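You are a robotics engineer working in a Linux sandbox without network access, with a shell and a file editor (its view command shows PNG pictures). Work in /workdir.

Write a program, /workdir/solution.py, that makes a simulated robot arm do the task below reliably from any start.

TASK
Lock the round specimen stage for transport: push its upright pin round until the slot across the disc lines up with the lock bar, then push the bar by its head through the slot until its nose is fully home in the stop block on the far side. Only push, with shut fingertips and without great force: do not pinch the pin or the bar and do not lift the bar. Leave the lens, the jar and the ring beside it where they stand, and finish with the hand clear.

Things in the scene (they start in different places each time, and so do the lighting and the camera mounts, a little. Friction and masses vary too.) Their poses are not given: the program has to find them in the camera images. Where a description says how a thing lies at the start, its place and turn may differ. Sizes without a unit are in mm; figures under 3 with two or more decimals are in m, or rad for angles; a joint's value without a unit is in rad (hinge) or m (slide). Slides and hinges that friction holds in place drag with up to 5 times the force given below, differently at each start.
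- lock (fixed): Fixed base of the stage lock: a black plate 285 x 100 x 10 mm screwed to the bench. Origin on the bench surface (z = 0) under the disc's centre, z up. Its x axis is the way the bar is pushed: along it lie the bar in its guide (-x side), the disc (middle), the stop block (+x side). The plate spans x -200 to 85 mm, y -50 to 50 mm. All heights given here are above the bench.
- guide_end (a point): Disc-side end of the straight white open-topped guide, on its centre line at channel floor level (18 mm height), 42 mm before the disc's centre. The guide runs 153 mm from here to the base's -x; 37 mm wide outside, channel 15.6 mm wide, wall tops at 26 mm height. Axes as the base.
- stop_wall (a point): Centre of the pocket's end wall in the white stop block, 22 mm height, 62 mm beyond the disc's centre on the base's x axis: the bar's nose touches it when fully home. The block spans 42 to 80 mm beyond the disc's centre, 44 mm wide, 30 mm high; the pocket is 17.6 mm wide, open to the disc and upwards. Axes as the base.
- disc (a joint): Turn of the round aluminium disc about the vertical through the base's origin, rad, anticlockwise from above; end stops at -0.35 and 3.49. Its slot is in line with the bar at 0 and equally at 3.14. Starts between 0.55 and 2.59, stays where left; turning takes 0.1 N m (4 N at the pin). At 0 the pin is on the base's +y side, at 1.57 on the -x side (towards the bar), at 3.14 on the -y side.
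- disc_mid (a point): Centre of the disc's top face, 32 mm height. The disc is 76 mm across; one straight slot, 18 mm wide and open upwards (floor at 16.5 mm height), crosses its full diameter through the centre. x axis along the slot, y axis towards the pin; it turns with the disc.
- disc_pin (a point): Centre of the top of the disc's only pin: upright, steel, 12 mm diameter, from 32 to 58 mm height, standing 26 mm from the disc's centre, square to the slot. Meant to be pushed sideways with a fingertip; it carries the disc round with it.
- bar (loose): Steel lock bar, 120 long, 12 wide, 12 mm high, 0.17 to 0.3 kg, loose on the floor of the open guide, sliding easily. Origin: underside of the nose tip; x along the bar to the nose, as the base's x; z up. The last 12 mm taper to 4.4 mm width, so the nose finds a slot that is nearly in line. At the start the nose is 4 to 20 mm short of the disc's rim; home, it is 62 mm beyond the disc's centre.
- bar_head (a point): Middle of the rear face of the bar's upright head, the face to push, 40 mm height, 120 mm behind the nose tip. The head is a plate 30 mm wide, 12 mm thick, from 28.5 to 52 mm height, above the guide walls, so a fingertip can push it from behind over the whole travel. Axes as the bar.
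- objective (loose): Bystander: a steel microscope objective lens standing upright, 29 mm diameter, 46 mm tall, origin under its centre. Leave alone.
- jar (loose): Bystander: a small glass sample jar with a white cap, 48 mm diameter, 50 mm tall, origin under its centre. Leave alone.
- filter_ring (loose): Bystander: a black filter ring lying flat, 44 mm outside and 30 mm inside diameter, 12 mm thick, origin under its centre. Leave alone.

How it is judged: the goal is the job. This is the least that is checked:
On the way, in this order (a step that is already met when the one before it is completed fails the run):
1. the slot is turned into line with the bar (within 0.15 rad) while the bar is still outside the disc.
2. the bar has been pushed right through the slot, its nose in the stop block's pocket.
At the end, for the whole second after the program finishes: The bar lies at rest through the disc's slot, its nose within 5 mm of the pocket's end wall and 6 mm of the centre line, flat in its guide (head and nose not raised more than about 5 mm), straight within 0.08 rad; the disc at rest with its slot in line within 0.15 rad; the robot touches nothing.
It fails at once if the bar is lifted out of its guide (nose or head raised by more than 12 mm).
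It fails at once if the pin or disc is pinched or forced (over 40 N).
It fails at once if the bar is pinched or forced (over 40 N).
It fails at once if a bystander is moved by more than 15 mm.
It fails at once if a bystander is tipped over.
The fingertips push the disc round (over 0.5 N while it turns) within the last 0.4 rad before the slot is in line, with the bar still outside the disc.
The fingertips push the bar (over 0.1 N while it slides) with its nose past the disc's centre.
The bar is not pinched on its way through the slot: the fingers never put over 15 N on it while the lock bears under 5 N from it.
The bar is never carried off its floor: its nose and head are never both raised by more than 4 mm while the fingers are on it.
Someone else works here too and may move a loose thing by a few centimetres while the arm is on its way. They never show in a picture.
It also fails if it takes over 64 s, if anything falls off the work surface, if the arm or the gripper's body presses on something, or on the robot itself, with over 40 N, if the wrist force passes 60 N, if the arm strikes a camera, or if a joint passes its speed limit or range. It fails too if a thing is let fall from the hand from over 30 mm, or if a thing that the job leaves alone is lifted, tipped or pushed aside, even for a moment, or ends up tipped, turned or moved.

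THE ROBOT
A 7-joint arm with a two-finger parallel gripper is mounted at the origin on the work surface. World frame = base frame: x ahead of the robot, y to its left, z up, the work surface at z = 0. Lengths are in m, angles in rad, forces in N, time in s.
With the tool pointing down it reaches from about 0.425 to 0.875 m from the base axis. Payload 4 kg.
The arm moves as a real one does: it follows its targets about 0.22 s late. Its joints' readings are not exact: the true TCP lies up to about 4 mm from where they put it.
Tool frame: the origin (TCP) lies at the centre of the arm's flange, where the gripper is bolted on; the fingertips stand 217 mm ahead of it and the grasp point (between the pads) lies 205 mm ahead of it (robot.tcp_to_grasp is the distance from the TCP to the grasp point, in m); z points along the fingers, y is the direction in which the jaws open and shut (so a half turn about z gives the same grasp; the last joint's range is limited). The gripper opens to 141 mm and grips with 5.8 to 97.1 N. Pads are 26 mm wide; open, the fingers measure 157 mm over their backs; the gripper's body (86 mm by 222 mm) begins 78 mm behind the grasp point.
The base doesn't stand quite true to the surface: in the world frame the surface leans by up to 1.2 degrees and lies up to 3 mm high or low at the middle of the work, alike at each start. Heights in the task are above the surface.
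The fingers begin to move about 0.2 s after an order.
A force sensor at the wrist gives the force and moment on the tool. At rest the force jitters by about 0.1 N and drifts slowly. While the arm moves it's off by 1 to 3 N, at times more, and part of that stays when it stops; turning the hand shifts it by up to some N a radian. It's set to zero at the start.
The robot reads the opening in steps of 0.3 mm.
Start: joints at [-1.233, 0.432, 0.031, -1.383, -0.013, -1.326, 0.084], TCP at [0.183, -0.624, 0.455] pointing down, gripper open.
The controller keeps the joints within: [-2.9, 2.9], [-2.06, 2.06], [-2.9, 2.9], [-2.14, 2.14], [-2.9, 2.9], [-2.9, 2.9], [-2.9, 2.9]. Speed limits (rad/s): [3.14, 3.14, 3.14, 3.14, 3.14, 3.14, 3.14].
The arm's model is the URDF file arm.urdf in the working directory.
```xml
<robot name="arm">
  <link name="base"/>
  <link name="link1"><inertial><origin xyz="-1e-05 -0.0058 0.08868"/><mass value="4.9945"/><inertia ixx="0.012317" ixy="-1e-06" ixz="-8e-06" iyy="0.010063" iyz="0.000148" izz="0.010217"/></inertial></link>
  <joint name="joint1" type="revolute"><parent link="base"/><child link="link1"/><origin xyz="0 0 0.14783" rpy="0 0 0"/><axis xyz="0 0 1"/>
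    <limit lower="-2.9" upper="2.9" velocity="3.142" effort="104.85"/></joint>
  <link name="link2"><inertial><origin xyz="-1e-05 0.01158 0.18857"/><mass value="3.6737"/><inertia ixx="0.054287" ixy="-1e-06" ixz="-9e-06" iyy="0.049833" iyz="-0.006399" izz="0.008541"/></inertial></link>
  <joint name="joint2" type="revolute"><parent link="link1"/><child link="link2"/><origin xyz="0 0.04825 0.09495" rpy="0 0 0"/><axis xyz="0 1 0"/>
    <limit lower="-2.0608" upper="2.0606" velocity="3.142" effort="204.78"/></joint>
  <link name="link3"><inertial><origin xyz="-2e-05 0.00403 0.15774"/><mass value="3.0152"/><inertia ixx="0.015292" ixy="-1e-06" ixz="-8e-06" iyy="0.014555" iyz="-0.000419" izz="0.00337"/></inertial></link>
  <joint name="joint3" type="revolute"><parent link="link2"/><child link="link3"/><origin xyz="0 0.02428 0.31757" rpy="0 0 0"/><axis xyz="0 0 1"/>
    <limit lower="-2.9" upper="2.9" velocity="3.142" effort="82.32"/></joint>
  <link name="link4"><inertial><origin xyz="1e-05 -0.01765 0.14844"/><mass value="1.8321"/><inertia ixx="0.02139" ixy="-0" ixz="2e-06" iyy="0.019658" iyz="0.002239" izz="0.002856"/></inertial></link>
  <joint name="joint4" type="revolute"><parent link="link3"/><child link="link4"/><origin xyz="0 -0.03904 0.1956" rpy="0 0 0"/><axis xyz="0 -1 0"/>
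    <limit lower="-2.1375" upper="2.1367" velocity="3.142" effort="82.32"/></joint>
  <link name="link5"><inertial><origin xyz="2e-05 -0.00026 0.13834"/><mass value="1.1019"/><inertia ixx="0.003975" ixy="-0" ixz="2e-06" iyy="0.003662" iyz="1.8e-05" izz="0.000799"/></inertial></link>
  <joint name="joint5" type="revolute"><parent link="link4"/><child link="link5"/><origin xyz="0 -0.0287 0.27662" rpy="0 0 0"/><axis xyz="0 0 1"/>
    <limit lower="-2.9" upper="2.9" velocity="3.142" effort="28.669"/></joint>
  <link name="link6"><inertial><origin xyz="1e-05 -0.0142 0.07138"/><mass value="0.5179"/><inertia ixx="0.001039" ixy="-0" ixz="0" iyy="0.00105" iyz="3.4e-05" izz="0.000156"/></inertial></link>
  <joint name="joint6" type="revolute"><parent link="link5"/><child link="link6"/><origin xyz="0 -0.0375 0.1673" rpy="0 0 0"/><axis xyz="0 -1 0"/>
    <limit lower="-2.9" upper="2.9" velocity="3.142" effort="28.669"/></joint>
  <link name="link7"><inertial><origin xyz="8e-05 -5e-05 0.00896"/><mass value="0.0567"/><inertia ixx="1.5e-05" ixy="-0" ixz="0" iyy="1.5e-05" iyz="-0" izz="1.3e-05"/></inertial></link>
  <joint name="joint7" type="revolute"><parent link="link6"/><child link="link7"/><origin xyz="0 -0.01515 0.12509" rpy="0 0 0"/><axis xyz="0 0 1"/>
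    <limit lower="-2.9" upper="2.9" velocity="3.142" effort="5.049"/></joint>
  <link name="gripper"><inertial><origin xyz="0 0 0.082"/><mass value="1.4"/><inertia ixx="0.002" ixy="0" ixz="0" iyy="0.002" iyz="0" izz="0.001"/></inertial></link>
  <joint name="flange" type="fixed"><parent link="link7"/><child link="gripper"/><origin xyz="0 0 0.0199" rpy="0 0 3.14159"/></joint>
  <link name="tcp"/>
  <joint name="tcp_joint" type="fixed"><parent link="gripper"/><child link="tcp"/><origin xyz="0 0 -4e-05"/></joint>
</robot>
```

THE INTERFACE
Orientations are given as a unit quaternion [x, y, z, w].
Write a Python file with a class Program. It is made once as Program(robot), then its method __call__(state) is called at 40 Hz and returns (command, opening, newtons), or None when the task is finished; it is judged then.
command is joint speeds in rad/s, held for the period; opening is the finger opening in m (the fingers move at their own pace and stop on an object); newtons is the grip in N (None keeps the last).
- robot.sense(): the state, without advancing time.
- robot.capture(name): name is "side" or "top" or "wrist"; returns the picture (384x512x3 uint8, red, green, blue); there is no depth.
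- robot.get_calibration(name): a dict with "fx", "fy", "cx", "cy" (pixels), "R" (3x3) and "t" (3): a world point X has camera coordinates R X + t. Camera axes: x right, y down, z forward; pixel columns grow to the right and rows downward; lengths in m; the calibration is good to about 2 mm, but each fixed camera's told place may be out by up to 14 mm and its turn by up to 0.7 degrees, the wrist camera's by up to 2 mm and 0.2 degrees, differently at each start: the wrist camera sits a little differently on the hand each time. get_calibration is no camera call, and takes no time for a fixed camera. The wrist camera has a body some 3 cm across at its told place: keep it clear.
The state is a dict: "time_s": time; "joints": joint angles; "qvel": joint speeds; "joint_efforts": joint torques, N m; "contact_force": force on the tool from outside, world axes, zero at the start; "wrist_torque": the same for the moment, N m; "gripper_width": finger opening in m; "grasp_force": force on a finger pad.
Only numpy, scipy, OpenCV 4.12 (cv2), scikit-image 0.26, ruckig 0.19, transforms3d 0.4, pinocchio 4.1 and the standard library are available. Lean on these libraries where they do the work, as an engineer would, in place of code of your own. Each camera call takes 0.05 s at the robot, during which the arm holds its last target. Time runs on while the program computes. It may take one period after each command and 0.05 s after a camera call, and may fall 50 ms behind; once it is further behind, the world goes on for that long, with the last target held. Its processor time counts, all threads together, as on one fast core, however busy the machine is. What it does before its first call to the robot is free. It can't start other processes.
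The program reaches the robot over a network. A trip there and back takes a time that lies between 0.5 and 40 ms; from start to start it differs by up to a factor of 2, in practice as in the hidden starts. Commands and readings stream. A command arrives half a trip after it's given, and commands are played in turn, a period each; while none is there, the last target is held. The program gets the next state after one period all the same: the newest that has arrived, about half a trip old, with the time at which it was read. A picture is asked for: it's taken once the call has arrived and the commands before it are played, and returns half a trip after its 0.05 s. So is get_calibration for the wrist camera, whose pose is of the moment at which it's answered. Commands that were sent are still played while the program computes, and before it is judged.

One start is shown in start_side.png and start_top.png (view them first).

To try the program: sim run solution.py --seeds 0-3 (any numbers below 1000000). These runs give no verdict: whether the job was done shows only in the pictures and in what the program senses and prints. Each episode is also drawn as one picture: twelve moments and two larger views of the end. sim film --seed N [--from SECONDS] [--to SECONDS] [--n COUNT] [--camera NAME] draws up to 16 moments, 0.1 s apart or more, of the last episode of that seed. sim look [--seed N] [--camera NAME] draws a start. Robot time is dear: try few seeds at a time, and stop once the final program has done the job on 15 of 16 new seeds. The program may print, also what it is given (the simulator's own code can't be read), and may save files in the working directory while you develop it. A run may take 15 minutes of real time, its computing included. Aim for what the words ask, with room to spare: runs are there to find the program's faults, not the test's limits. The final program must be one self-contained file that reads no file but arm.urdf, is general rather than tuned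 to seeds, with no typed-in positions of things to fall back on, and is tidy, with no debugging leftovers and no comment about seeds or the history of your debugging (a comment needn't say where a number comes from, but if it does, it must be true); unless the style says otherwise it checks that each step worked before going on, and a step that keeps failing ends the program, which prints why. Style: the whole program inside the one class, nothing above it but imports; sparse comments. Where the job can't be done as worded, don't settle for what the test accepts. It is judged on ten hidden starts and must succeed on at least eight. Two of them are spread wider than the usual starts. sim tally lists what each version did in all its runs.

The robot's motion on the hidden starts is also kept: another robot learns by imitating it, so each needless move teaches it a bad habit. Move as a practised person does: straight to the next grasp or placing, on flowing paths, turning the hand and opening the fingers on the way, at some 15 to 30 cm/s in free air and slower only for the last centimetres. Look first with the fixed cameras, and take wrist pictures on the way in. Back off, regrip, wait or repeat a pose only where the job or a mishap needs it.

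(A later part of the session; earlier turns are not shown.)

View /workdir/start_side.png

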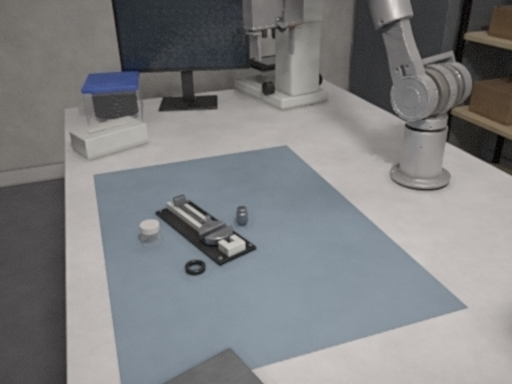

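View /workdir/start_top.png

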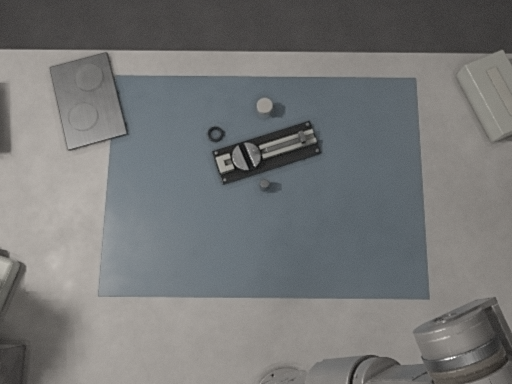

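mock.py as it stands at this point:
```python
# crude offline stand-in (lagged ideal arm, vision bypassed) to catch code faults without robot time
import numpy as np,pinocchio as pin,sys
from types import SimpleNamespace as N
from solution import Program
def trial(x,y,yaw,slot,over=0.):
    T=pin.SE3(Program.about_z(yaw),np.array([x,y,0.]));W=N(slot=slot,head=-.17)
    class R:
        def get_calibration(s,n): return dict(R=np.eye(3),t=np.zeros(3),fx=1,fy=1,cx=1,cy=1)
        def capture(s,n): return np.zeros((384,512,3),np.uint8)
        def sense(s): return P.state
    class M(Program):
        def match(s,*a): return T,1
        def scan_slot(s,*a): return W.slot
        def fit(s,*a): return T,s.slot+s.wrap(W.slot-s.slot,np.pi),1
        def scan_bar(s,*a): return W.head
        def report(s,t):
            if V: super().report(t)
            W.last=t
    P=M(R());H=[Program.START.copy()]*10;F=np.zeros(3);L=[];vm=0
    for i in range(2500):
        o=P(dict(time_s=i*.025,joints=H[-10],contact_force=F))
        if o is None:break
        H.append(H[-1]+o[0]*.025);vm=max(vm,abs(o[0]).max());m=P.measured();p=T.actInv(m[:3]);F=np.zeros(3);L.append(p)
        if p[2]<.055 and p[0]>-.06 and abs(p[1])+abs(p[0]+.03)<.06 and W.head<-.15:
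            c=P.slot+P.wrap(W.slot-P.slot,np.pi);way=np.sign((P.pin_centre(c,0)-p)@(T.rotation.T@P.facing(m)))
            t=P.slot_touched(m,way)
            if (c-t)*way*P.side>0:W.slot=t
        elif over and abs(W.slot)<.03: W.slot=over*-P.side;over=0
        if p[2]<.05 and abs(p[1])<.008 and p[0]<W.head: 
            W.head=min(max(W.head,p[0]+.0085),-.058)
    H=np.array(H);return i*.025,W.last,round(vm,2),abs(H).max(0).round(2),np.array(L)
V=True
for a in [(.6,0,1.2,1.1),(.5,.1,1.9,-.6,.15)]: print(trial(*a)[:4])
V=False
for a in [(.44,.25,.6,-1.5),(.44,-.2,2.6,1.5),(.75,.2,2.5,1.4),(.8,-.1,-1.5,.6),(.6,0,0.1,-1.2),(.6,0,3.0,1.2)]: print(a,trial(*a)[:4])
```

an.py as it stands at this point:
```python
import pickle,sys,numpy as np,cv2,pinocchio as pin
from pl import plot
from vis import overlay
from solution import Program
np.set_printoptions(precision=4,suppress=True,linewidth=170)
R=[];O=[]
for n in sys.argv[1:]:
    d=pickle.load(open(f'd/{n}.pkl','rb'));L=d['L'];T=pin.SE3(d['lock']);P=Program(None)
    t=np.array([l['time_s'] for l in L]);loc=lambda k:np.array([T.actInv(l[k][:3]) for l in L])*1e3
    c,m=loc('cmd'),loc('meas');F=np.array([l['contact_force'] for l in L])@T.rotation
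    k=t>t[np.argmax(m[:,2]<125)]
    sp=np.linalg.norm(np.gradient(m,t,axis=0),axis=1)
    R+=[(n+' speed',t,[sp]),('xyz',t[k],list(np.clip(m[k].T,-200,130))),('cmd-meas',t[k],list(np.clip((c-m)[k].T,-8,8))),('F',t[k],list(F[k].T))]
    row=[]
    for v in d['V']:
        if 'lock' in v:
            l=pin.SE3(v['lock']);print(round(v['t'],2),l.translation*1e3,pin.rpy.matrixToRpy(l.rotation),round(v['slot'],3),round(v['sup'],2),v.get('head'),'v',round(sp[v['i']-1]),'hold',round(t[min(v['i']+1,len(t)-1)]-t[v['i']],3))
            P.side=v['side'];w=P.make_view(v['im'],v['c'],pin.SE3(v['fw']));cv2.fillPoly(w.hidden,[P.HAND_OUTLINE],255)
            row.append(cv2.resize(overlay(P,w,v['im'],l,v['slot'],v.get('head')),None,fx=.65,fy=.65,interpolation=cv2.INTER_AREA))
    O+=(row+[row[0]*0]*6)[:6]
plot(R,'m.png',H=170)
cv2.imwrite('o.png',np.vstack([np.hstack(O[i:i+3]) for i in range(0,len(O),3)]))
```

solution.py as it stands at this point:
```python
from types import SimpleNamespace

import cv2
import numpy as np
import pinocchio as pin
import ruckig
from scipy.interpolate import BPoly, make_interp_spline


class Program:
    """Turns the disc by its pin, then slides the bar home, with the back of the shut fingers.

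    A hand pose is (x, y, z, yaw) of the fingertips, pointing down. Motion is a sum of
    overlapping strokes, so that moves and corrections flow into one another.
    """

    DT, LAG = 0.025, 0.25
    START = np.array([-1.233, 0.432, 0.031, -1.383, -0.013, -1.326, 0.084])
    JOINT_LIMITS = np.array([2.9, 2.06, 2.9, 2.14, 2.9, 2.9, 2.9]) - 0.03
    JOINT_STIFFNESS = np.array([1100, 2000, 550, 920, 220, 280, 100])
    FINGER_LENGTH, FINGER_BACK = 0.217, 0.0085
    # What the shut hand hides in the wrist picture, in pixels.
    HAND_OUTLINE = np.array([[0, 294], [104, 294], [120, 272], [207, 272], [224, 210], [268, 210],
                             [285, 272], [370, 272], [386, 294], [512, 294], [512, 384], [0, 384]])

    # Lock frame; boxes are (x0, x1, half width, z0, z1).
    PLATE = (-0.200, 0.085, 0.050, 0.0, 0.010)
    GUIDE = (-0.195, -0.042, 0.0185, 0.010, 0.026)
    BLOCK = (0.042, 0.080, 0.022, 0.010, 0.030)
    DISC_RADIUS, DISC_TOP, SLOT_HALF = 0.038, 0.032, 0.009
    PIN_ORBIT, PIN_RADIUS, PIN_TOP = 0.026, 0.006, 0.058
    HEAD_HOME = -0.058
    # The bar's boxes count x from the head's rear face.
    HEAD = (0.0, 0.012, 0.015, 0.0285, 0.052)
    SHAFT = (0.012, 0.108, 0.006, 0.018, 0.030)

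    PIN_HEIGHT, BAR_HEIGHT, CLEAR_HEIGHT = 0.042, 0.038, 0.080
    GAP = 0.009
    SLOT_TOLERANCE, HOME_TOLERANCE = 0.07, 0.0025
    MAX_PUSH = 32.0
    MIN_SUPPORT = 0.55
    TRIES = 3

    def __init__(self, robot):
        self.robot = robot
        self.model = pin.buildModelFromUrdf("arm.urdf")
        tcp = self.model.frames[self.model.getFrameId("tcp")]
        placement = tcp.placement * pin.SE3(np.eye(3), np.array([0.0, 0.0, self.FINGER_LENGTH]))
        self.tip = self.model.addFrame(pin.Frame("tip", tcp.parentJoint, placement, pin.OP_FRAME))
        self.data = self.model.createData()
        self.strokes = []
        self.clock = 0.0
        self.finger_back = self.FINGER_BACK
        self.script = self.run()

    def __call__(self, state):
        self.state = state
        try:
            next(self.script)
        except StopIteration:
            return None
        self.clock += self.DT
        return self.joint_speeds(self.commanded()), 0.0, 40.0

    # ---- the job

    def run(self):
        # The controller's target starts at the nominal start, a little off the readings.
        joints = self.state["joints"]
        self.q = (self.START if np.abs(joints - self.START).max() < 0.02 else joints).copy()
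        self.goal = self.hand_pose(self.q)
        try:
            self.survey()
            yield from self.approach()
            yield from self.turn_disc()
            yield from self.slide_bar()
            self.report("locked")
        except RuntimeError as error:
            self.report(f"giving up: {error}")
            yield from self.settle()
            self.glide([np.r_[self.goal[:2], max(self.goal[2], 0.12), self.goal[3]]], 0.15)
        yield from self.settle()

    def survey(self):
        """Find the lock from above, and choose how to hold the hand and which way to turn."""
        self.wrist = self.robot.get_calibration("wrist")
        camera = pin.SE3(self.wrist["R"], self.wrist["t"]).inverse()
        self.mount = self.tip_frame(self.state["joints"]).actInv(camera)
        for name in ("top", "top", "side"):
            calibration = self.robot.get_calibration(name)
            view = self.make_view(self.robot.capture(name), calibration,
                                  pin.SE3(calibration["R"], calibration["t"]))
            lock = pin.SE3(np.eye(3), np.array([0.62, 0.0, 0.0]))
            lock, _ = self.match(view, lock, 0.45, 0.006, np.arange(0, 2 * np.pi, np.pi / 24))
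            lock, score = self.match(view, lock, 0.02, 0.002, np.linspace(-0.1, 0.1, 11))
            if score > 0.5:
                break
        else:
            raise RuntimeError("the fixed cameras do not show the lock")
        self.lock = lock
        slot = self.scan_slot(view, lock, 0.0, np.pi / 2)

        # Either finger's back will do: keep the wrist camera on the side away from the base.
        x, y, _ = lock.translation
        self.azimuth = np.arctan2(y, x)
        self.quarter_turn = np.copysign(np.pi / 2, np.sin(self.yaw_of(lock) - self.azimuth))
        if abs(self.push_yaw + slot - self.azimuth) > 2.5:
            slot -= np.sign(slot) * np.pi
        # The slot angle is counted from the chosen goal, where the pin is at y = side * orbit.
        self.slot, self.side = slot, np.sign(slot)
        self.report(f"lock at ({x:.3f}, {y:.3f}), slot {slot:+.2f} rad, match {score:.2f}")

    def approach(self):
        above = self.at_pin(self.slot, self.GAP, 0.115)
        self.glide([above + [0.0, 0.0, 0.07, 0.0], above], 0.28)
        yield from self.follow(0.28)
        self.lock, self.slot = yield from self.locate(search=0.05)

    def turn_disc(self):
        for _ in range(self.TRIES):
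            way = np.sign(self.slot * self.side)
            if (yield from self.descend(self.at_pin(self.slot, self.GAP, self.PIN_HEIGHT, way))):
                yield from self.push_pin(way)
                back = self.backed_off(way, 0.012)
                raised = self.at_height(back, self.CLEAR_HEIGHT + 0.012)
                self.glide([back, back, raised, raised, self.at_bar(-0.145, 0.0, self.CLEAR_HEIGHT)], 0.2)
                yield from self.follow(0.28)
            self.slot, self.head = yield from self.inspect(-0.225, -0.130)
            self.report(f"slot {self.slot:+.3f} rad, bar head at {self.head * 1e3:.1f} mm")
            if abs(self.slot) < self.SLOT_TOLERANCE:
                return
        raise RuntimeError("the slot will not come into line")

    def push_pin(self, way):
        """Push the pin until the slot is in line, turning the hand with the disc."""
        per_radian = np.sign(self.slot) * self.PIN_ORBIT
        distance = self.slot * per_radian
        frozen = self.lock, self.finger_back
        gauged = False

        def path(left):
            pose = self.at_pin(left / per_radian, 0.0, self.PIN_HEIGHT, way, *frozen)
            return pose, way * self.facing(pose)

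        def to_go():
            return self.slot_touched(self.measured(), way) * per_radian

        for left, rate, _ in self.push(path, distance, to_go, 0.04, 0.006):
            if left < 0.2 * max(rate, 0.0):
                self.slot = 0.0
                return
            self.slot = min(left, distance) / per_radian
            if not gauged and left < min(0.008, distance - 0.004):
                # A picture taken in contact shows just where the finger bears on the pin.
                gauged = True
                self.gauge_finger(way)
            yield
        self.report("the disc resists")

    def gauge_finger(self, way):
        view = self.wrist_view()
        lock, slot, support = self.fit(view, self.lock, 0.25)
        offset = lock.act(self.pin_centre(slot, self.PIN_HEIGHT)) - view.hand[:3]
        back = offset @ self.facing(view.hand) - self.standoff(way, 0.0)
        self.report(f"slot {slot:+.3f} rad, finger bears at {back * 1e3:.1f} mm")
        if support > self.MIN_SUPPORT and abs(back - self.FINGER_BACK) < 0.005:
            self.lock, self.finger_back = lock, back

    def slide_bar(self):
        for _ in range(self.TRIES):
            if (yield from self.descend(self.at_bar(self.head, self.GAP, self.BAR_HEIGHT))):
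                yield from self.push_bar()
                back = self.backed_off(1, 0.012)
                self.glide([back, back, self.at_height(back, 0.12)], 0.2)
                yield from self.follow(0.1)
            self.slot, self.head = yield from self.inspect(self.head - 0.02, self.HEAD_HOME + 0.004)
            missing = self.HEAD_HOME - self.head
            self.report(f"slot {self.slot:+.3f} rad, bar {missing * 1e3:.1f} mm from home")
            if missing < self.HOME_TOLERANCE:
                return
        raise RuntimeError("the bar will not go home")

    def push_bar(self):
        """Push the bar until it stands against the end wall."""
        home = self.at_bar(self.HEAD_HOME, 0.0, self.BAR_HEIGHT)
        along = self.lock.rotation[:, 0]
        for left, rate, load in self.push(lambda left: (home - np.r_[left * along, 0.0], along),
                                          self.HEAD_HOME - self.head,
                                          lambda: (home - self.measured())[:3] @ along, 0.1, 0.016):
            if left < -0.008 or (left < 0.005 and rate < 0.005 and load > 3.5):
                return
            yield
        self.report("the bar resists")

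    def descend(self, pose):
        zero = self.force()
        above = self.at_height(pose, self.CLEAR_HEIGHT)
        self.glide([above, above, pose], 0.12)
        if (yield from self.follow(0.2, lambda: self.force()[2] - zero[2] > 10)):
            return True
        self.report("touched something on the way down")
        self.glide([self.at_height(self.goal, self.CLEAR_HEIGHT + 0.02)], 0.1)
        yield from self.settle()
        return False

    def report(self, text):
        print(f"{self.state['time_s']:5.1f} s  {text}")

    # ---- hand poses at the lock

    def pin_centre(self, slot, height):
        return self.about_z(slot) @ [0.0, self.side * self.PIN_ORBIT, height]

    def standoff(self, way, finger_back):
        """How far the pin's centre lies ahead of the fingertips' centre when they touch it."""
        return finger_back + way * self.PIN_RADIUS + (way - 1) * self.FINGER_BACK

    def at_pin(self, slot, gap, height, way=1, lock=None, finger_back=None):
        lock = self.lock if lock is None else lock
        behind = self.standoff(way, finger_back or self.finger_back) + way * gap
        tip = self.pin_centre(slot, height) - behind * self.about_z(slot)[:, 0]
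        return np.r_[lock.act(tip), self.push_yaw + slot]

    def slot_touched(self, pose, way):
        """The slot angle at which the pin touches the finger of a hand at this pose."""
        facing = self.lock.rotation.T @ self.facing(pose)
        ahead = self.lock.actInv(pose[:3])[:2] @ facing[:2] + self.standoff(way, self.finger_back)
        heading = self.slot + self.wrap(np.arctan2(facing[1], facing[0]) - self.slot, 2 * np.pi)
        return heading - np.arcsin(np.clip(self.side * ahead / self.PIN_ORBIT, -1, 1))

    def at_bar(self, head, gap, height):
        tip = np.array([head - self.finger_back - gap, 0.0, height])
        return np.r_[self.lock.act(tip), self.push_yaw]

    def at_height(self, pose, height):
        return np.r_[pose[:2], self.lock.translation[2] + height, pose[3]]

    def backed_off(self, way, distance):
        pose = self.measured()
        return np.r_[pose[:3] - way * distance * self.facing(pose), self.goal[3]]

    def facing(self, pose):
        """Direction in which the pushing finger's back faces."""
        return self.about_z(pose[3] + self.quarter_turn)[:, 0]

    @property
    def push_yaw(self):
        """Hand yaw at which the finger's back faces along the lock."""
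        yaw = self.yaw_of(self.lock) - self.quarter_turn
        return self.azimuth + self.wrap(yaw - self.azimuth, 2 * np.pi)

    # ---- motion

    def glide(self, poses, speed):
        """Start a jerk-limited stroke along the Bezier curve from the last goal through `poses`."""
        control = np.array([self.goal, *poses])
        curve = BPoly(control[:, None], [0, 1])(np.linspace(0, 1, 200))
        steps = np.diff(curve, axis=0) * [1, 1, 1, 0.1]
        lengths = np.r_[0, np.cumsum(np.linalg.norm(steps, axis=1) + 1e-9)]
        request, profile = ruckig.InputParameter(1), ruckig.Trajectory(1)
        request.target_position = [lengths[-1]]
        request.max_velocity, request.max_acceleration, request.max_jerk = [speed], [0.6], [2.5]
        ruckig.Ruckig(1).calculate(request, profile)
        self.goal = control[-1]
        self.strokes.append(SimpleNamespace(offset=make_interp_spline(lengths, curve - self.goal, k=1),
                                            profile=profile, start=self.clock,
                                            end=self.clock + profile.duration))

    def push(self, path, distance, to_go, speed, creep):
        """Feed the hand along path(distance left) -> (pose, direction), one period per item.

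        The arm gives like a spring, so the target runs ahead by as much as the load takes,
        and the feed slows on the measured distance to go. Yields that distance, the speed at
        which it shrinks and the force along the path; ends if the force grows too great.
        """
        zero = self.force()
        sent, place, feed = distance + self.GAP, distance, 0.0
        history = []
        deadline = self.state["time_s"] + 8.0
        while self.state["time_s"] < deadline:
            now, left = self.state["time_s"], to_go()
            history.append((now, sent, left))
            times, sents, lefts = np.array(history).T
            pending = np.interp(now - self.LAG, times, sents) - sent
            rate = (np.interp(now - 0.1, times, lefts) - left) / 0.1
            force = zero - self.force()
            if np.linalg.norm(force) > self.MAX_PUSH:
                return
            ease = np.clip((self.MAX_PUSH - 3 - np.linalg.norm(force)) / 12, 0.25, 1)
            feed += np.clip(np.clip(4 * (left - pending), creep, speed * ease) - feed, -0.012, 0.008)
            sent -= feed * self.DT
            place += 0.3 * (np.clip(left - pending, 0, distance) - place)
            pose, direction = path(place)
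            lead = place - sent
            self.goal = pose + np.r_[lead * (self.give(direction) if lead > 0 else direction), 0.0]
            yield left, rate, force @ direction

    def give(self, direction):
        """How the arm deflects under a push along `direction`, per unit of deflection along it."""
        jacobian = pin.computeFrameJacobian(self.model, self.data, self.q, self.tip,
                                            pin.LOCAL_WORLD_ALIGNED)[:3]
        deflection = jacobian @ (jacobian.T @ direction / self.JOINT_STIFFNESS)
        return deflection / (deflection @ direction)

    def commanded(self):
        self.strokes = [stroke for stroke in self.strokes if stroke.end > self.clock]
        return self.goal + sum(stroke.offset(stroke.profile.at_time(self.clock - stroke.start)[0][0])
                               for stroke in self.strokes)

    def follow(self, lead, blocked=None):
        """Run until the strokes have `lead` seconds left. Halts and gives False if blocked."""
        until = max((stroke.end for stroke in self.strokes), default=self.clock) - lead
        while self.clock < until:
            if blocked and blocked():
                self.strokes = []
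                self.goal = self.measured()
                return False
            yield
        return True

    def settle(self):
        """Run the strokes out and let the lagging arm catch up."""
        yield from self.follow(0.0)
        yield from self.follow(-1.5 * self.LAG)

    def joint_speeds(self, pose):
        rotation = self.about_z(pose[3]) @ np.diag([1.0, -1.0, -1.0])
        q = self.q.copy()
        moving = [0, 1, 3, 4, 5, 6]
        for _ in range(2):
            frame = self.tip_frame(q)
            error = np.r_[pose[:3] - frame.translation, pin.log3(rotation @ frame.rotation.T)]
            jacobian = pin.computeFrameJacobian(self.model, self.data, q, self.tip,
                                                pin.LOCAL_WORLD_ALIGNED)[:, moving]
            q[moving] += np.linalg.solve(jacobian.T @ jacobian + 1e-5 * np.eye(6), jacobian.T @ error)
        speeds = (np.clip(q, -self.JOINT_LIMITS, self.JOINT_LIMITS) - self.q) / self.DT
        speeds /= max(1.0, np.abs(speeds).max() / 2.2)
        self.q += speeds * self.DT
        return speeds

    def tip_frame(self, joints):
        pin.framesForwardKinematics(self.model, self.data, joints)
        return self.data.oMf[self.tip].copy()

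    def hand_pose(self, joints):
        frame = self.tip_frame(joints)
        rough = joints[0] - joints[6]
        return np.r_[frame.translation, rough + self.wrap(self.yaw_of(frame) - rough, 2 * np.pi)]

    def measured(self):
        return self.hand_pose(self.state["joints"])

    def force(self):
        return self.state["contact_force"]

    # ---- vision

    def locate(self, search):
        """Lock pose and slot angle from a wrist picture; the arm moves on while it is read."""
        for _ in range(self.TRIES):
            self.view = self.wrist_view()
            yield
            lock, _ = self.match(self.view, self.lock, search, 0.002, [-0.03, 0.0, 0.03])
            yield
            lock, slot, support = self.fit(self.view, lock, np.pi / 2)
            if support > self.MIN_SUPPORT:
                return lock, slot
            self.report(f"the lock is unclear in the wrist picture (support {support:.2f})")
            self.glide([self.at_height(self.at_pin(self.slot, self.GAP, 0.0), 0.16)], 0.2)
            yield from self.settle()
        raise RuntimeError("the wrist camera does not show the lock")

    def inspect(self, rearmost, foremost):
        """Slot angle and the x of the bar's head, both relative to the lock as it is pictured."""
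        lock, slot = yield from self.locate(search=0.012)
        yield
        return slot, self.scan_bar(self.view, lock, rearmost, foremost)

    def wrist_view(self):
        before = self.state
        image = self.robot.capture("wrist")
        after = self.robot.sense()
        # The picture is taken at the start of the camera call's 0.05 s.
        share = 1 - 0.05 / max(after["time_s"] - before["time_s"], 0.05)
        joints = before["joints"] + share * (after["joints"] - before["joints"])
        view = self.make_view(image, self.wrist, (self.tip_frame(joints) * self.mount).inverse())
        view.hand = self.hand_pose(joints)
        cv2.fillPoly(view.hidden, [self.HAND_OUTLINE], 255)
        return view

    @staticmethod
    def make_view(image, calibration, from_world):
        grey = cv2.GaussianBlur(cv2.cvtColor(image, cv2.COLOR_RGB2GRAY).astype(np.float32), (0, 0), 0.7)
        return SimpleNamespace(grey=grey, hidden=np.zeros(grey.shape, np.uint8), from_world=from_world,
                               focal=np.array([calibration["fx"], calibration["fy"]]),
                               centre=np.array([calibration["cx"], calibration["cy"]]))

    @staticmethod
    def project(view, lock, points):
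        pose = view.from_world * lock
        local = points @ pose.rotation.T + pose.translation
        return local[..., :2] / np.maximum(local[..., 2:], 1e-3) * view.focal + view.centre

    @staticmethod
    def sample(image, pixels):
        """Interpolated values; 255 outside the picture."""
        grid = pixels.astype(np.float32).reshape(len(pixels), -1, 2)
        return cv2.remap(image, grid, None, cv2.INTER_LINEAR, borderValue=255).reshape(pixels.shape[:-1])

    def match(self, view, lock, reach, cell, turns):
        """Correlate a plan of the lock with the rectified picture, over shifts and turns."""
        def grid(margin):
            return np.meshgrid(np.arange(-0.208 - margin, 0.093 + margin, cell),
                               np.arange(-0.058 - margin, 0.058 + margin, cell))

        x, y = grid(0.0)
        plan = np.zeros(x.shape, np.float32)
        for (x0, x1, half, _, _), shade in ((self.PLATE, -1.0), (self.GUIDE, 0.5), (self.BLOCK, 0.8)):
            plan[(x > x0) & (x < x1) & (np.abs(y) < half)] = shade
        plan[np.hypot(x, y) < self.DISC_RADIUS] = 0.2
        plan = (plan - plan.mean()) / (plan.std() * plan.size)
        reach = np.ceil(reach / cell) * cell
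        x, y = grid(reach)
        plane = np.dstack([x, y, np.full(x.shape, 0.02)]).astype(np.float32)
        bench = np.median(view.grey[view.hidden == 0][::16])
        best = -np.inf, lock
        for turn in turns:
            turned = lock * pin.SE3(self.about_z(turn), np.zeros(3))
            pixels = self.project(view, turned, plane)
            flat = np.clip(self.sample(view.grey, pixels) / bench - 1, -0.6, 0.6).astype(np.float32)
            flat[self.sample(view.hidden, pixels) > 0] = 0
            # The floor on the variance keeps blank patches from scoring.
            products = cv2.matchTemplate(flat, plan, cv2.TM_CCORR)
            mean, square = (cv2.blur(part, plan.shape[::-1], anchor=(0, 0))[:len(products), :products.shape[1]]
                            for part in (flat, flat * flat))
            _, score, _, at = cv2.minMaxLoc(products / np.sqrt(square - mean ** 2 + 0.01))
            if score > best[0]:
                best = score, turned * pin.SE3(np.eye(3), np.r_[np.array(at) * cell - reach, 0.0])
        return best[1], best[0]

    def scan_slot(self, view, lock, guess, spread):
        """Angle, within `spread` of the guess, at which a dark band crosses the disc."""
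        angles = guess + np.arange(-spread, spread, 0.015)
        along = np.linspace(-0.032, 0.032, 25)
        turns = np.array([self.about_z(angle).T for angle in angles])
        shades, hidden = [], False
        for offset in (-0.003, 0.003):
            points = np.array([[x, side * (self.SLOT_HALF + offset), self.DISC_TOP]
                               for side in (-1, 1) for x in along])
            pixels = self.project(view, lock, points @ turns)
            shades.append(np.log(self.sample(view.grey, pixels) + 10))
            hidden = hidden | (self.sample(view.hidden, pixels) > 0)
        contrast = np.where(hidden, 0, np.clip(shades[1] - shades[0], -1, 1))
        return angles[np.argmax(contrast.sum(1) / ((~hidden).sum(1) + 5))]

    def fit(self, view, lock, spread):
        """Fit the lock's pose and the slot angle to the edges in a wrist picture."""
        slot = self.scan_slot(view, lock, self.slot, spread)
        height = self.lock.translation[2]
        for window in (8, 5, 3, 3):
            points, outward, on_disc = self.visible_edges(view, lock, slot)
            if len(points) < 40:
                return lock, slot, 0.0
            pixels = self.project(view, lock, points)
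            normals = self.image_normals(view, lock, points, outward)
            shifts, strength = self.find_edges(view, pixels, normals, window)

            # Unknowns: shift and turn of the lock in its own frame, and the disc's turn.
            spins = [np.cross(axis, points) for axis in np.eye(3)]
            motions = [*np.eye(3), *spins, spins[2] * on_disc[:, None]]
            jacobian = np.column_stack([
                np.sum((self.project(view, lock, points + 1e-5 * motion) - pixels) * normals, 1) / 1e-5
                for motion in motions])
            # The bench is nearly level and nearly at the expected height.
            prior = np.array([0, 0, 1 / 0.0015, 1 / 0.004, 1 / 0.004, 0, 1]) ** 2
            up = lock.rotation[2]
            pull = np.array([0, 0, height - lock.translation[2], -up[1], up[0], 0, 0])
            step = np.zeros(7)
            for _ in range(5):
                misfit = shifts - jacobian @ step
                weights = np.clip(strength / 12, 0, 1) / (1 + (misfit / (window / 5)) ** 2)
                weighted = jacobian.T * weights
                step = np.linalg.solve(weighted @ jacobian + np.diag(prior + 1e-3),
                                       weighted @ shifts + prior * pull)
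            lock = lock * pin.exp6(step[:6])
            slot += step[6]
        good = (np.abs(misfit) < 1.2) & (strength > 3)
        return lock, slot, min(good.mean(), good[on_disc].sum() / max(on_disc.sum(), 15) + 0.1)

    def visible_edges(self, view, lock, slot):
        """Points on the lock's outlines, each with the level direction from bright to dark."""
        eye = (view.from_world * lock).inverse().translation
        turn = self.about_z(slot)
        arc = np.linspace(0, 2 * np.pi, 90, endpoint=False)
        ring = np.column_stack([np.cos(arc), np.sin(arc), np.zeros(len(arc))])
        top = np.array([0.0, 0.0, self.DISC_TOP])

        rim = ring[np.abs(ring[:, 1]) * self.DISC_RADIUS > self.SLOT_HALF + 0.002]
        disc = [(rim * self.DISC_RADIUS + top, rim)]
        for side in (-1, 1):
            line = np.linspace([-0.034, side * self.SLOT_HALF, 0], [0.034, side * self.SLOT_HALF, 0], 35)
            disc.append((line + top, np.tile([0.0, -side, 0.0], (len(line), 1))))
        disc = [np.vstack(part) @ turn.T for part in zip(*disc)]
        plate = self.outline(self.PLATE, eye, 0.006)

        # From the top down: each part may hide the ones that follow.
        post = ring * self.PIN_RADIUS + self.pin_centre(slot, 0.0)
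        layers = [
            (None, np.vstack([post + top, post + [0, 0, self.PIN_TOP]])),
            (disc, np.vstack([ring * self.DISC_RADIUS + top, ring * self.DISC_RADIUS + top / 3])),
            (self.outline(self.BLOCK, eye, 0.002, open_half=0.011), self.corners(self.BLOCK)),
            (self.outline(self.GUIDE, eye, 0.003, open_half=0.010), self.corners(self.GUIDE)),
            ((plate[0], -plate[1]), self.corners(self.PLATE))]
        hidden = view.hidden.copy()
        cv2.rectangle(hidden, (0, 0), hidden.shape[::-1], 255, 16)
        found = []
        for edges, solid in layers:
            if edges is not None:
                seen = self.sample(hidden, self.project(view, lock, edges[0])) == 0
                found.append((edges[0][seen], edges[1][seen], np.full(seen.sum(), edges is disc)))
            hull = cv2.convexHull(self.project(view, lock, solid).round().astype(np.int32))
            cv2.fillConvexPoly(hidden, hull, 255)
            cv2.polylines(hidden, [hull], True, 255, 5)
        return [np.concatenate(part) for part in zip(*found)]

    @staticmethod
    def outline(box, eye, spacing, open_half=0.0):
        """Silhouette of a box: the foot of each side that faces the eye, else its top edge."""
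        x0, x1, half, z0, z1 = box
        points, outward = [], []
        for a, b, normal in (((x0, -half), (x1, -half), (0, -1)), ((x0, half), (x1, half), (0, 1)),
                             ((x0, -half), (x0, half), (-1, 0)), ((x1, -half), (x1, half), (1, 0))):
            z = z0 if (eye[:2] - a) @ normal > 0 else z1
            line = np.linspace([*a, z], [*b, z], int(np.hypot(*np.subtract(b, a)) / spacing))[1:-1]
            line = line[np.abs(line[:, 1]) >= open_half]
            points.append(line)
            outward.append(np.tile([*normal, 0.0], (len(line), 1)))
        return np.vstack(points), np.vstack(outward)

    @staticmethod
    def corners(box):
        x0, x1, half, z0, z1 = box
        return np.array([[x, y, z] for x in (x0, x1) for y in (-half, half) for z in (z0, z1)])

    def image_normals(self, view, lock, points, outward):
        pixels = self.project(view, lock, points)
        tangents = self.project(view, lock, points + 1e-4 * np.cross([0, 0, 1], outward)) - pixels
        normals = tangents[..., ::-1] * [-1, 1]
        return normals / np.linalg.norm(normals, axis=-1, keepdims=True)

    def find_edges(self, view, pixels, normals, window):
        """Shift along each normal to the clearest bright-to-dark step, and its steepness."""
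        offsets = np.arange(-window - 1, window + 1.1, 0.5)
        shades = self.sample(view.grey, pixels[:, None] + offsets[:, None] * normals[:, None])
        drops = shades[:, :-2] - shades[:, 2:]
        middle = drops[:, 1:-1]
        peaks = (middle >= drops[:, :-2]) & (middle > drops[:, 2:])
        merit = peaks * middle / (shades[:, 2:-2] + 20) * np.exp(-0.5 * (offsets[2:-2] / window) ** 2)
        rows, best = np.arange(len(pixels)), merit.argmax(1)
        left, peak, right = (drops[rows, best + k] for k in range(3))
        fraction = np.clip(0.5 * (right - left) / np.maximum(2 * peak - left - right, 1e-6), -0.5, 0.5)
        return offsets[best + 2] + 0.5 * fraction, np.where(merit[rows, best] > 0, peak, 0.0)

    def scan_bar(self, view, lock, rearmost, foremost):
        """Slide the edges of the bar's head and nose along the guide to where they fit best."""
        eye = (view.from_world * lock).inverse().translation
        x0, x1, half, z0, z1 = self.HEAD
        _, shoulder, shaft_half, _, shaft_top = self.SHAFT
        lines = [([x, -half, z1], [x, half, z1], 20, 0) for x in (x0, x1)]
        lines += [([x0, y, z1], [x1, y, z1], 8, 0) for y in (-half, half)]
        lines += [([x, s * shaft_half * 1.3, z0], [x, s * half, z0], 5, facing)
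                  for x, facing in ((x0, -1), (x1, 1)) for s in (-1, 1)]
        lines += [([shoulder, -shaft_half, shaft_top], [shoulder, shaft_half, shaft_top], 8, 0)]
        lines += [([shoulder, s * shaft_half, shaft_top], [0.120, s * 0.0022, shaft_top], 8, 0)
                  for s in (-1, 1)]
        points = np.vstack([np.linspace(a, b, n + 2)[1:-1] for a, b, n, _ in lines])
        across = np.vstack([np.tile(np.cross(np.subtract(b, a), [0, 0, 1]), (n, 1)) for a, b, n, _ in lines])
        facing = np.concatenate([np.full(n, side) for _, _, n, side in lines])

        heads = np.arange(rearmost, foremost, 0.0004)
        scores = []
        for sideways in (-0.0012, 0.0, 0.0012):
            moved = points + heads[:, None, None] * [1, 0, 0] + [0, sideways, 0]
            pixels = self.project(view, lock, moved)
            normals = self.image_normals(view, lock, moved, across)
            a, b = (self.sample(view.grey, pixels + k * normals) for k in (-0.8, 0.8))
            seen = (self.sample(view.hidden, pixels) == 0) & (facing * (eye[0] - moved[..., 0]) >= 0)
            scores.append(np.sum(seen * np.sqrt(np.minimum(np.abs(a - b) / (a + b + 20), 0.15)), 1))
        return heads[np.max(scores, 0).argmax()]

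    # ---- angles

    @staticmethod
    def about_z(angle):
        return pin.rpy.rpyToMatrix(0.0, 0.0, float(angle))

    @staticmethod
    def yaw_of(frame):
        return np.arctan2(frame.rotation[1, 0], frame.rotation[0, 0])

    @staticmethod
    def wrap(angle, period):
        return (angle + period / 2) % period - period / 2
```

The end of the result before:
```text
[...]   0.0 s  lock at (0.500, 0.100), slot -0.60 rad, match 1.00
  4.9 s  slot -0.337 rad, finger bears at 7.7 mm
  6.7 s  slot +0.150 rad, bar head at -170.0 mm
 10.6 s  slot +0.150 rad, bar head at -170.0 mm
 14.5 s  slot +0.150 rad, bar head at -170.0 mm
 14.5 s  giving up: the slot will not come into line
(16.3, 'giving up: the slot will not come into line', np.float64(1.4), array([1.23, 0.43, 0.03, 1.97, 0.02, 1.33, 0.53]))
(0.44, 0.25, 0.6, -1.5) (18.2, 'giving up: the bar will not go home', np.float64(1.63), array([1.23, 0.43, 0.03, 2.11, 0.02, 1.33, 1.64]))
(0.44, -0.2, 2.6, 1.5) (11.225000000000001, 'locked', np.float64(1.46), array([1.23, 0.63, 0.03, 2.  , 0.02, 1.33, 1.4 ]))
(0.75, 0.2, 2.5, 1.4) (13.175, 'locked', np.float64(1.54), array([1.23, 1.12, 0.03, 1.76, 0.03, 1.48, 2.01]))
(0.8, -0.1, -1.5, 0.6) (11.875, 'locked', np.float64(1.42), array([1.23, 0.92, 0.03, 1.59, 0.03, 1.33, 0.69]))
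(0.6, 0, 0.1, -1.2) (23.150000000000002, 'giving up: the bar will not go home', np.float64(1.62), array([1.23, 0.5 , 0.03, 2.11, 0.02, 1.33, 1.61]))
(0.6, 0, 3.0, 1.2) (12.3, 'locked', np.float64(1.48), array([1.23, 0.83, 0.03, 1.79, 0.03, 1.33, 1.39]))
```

```bash
cd /workdir; python - <<'E'
s=open('solution.py').read()
a=s.index("    def joint_speeds(self"); b=s.index("    def tip_frame(self")
s=s[:a]+'''    def joint_speeds(self, pose):
        """Inverse kinematics with joint 3 held; at a joint limit the hand tilts a little."""
        rotation = self.about_z(pose[3]) @ np.diag([1.0, -1.0, -1.0])
        weights = np.array([1, 1, 1, 0.05, 0.05, 0.2])
        moving = [0, 1, 3, 4, 5, 6]
        limits = self.JOINT_LIMITS[moving]
        q = self.q.copy()
        for _ in range(2):
            frame = self.tip_frame(q)
            error = np.r_[pose[:3] - frame.translation, pin.log3(rotation @ frame.rotation.T)]
            jacobian = pin.computeFrameJacobian(self.model, self.data, q, self.tip,
                                                pin.LOCAL_WORLD_ALIGNED)[:, moving]
            q[moving] += lsq_linear(np.vstack([weights[:, None] * jacobian, 0.003 * np.eye(6)]),
                                    np.r_[weights * error, np.zeros(6)],
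                                    (-limits - q[moving], limits - q[moving]), method="bvls").x
        speeds = (q - self.q) / self.DT
        speeds /= max(1.0, np.abs(speeds).max() / 2.2)
        self.q += speeds * self.DT
        return speeds

'''+s[b:]
s=s.replace("make_interp_spline\n","make_interp_spline\nfrom scipy.optimize import lsq_linear\n",1).replace("2.9, 2.9, 2.9]) - 0.03","2.9, 2.9, 2.9]) - 0.05")
open('solution.py','w').write(s)
E
sed -i 's/abs(p\[1\])+abs(p\[0\]+.03)<.06/True/' mock.py; python mock.py && cat solution.py wrap.txt > dbg.py && sim run dbg.py --seeds 2-3 | tee out.txt; sed -i 's/np.clip((c-m)\[k\].T,-8,8)/np.clip((c-m)[k].T,-25,25)/; s/+\[row\[0\]\*0\]\*6)\[:6\]/+[row[0]*0]*6)[:4]/; s/O\[i:i+3\]) for i in range(0,len(O),3)/O[i:i+4]) for i in range(0,len(O),4)/; s/fx=.65,fy=.65/fx=.5,fy=.5/' an.py; python an.py $(grep -o 'r_[0-9_-]*$' out.txt)
```

View /workdir/m.png

View /workdir/o.png

```text
  0.0 s  lock at (0.600, 0.000), slot +1.10 rad, match 1.00
  5.1 s  slot +0.337 rad, finger bears at 7.7 mm
  6.9 s  slot -0.014 rad, bar head at -170.0 mm
 11.4 s  slot -0.014 rad, bar 0.0 mm from home
 11.4 s  locked
(11.8, 'locked', np.float64(1.6), array([1.23, 0.51, 0.03, 1.85, 0.02, 1.33, 0.69]))
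  0.0 s  lock at (0.500, 0.100), slot -0.60 rad, match 1.00
  4.9 s  slot -0.337 rad, finger bears at 7.7 mm
  6.7 s  slot +0.150 rad, bar head at -170.0 mm
 10.6 s  slot +0.111 rad, bar head at -170.0 mm
 14.5 s  slot +0.101 rad, bar head at -170.0 mm
 14.5 s  giving up: the slot will not come into line
(16.275000000000002, 'giving up: the slot will not come into line', np.float64(1.4), array([1.23, 0.43, 0.03, 1.97, 0.02, 1.33, 0.53]))
(0.44, 0.25, 0.6, -1.5) (12.675, 'locked', np.float64(1.63), array([1.23, 0.43, 0.03, 2.09, 0.08, 1.33, 1.64]))
(0.44, -0.2, 2.6, 1.5) (11.225000000000001, 'locked', np.float64(1.46), array([1.23, 0.63, 0.03, 2.  , 0.02, 1.33, 1.4 ]))
(0.75, 0.2, 2.5, 1.4) (13.175, 'locked', np.float64(1.54), array([1.23, 1.12, 0.03, 1.76, 0.03, 1.48, 2.01]))
(0.8, -0.1, -1.5, 0.6) (11.875, 'locked', np.float64(1.42), array([1.23, 0.92, 0.03, 1.59, 0.03, 1.33, 0.69]))
(0.6, 0, 0.1, -1.2) (12.3, 'locked', np.float64(1.62), array([1.23, 0.5 , 0.03, 2.09, 0.03, 1.33, 1.61]))
(0.6, 0, 3.0, 1.2) (12.3, 'locked', np.float64(1.48), array([1.23, 0.83, 0.03, 1.79, 0.03, 1.33, 1.39]))
seed 2: ran (14.27 s, 0.25 s of it while the program computed)
  peaks (forces smoothed over 0.04 s; joint_speed as a share of its limit): {'wrist_N': 18.53, 'joint_speed': 0.39}
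  printed:
      0.0 s  lock at (0.609, 0.005), slot +1.16 rad, match 0.65
      6.1 s  slot +0.323 rad, finger bears at 8.1 mm
      8.1 s  slot +0.007 rad, bar head at -168.6 mm
     12.6 s  slot +0.007 rad, bar -0.6 mm from home
     12.6 s  locked
    r_595_-1
seed 3: ran (14.17 s, 0.36 s of it while the program computed)
  peaks (forces smoothed over 0.04 s; joint_speed as a share of its limit): {'wrist_N': 22.92, 'joint_speed': 0.39}
  printed:
      0.0 s  lock at (0.473, 0.122), slot -1.11 rad, match 0.69
      6.4 s  slot -0.257 rad, finger bears at 7.9 mm
      8.0 s  slot -0.015 rad, bar head at -178.2 mm
     12.5 s  slot -0.010 rad, bar -1.0 mm from home
     12.5 s  locked
    r_472_128
seed 2 drawn, picture: /workdir/pics/film_7_2.png
seed 3 drawn, picture: /workdir/pics/film_7_3.png
2 run
3.54 [597.2074  -2.2727  -0.5333] [-0.004  -0.0011  1.154 ] 1.116 0.79 None v 223 hold 0.092
6.11 [595.6432  -1.2971   0.6802] [-0.007   0.0037  1.1602] 0.323 0.88 None v 27 hold 0.092
7.95 [595.725   -0.9405   0.4746] [-0.0054  0.0025  1.1608] 0.007 0.86 -0.1685999999999984 v 219 hold 0.092
12.42 [595.9817  -0.4983   0.2947] [-0.0066  0.003   1.161 ] 0.007 0.92 -0.05739999999999462 v 116 hold 0.092
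3.68 [473.4858 128.8987  -0.3969] [-0.0008  0.004   1.6542] -1.089 0.91 None v 234 hold 0.092
6.4 [472.4577 128.4274  -1.8892] [-0.0017  0.0018  1.6507] -0.257 0.89 None v 27 hold 0.1
7.85 [472.2684 128.7707  -2.6206] [-0.0045  0.0019  1.6513] -0.015 0.9 -0.17819999999999867 v 220 hold 0.092
12.32 [472.7548 128.2365  -2.3206] [-0.0033  0.0044  1.6514] -0.01 0.93 -0.05699999999999461 v 112 hold 0.092
```

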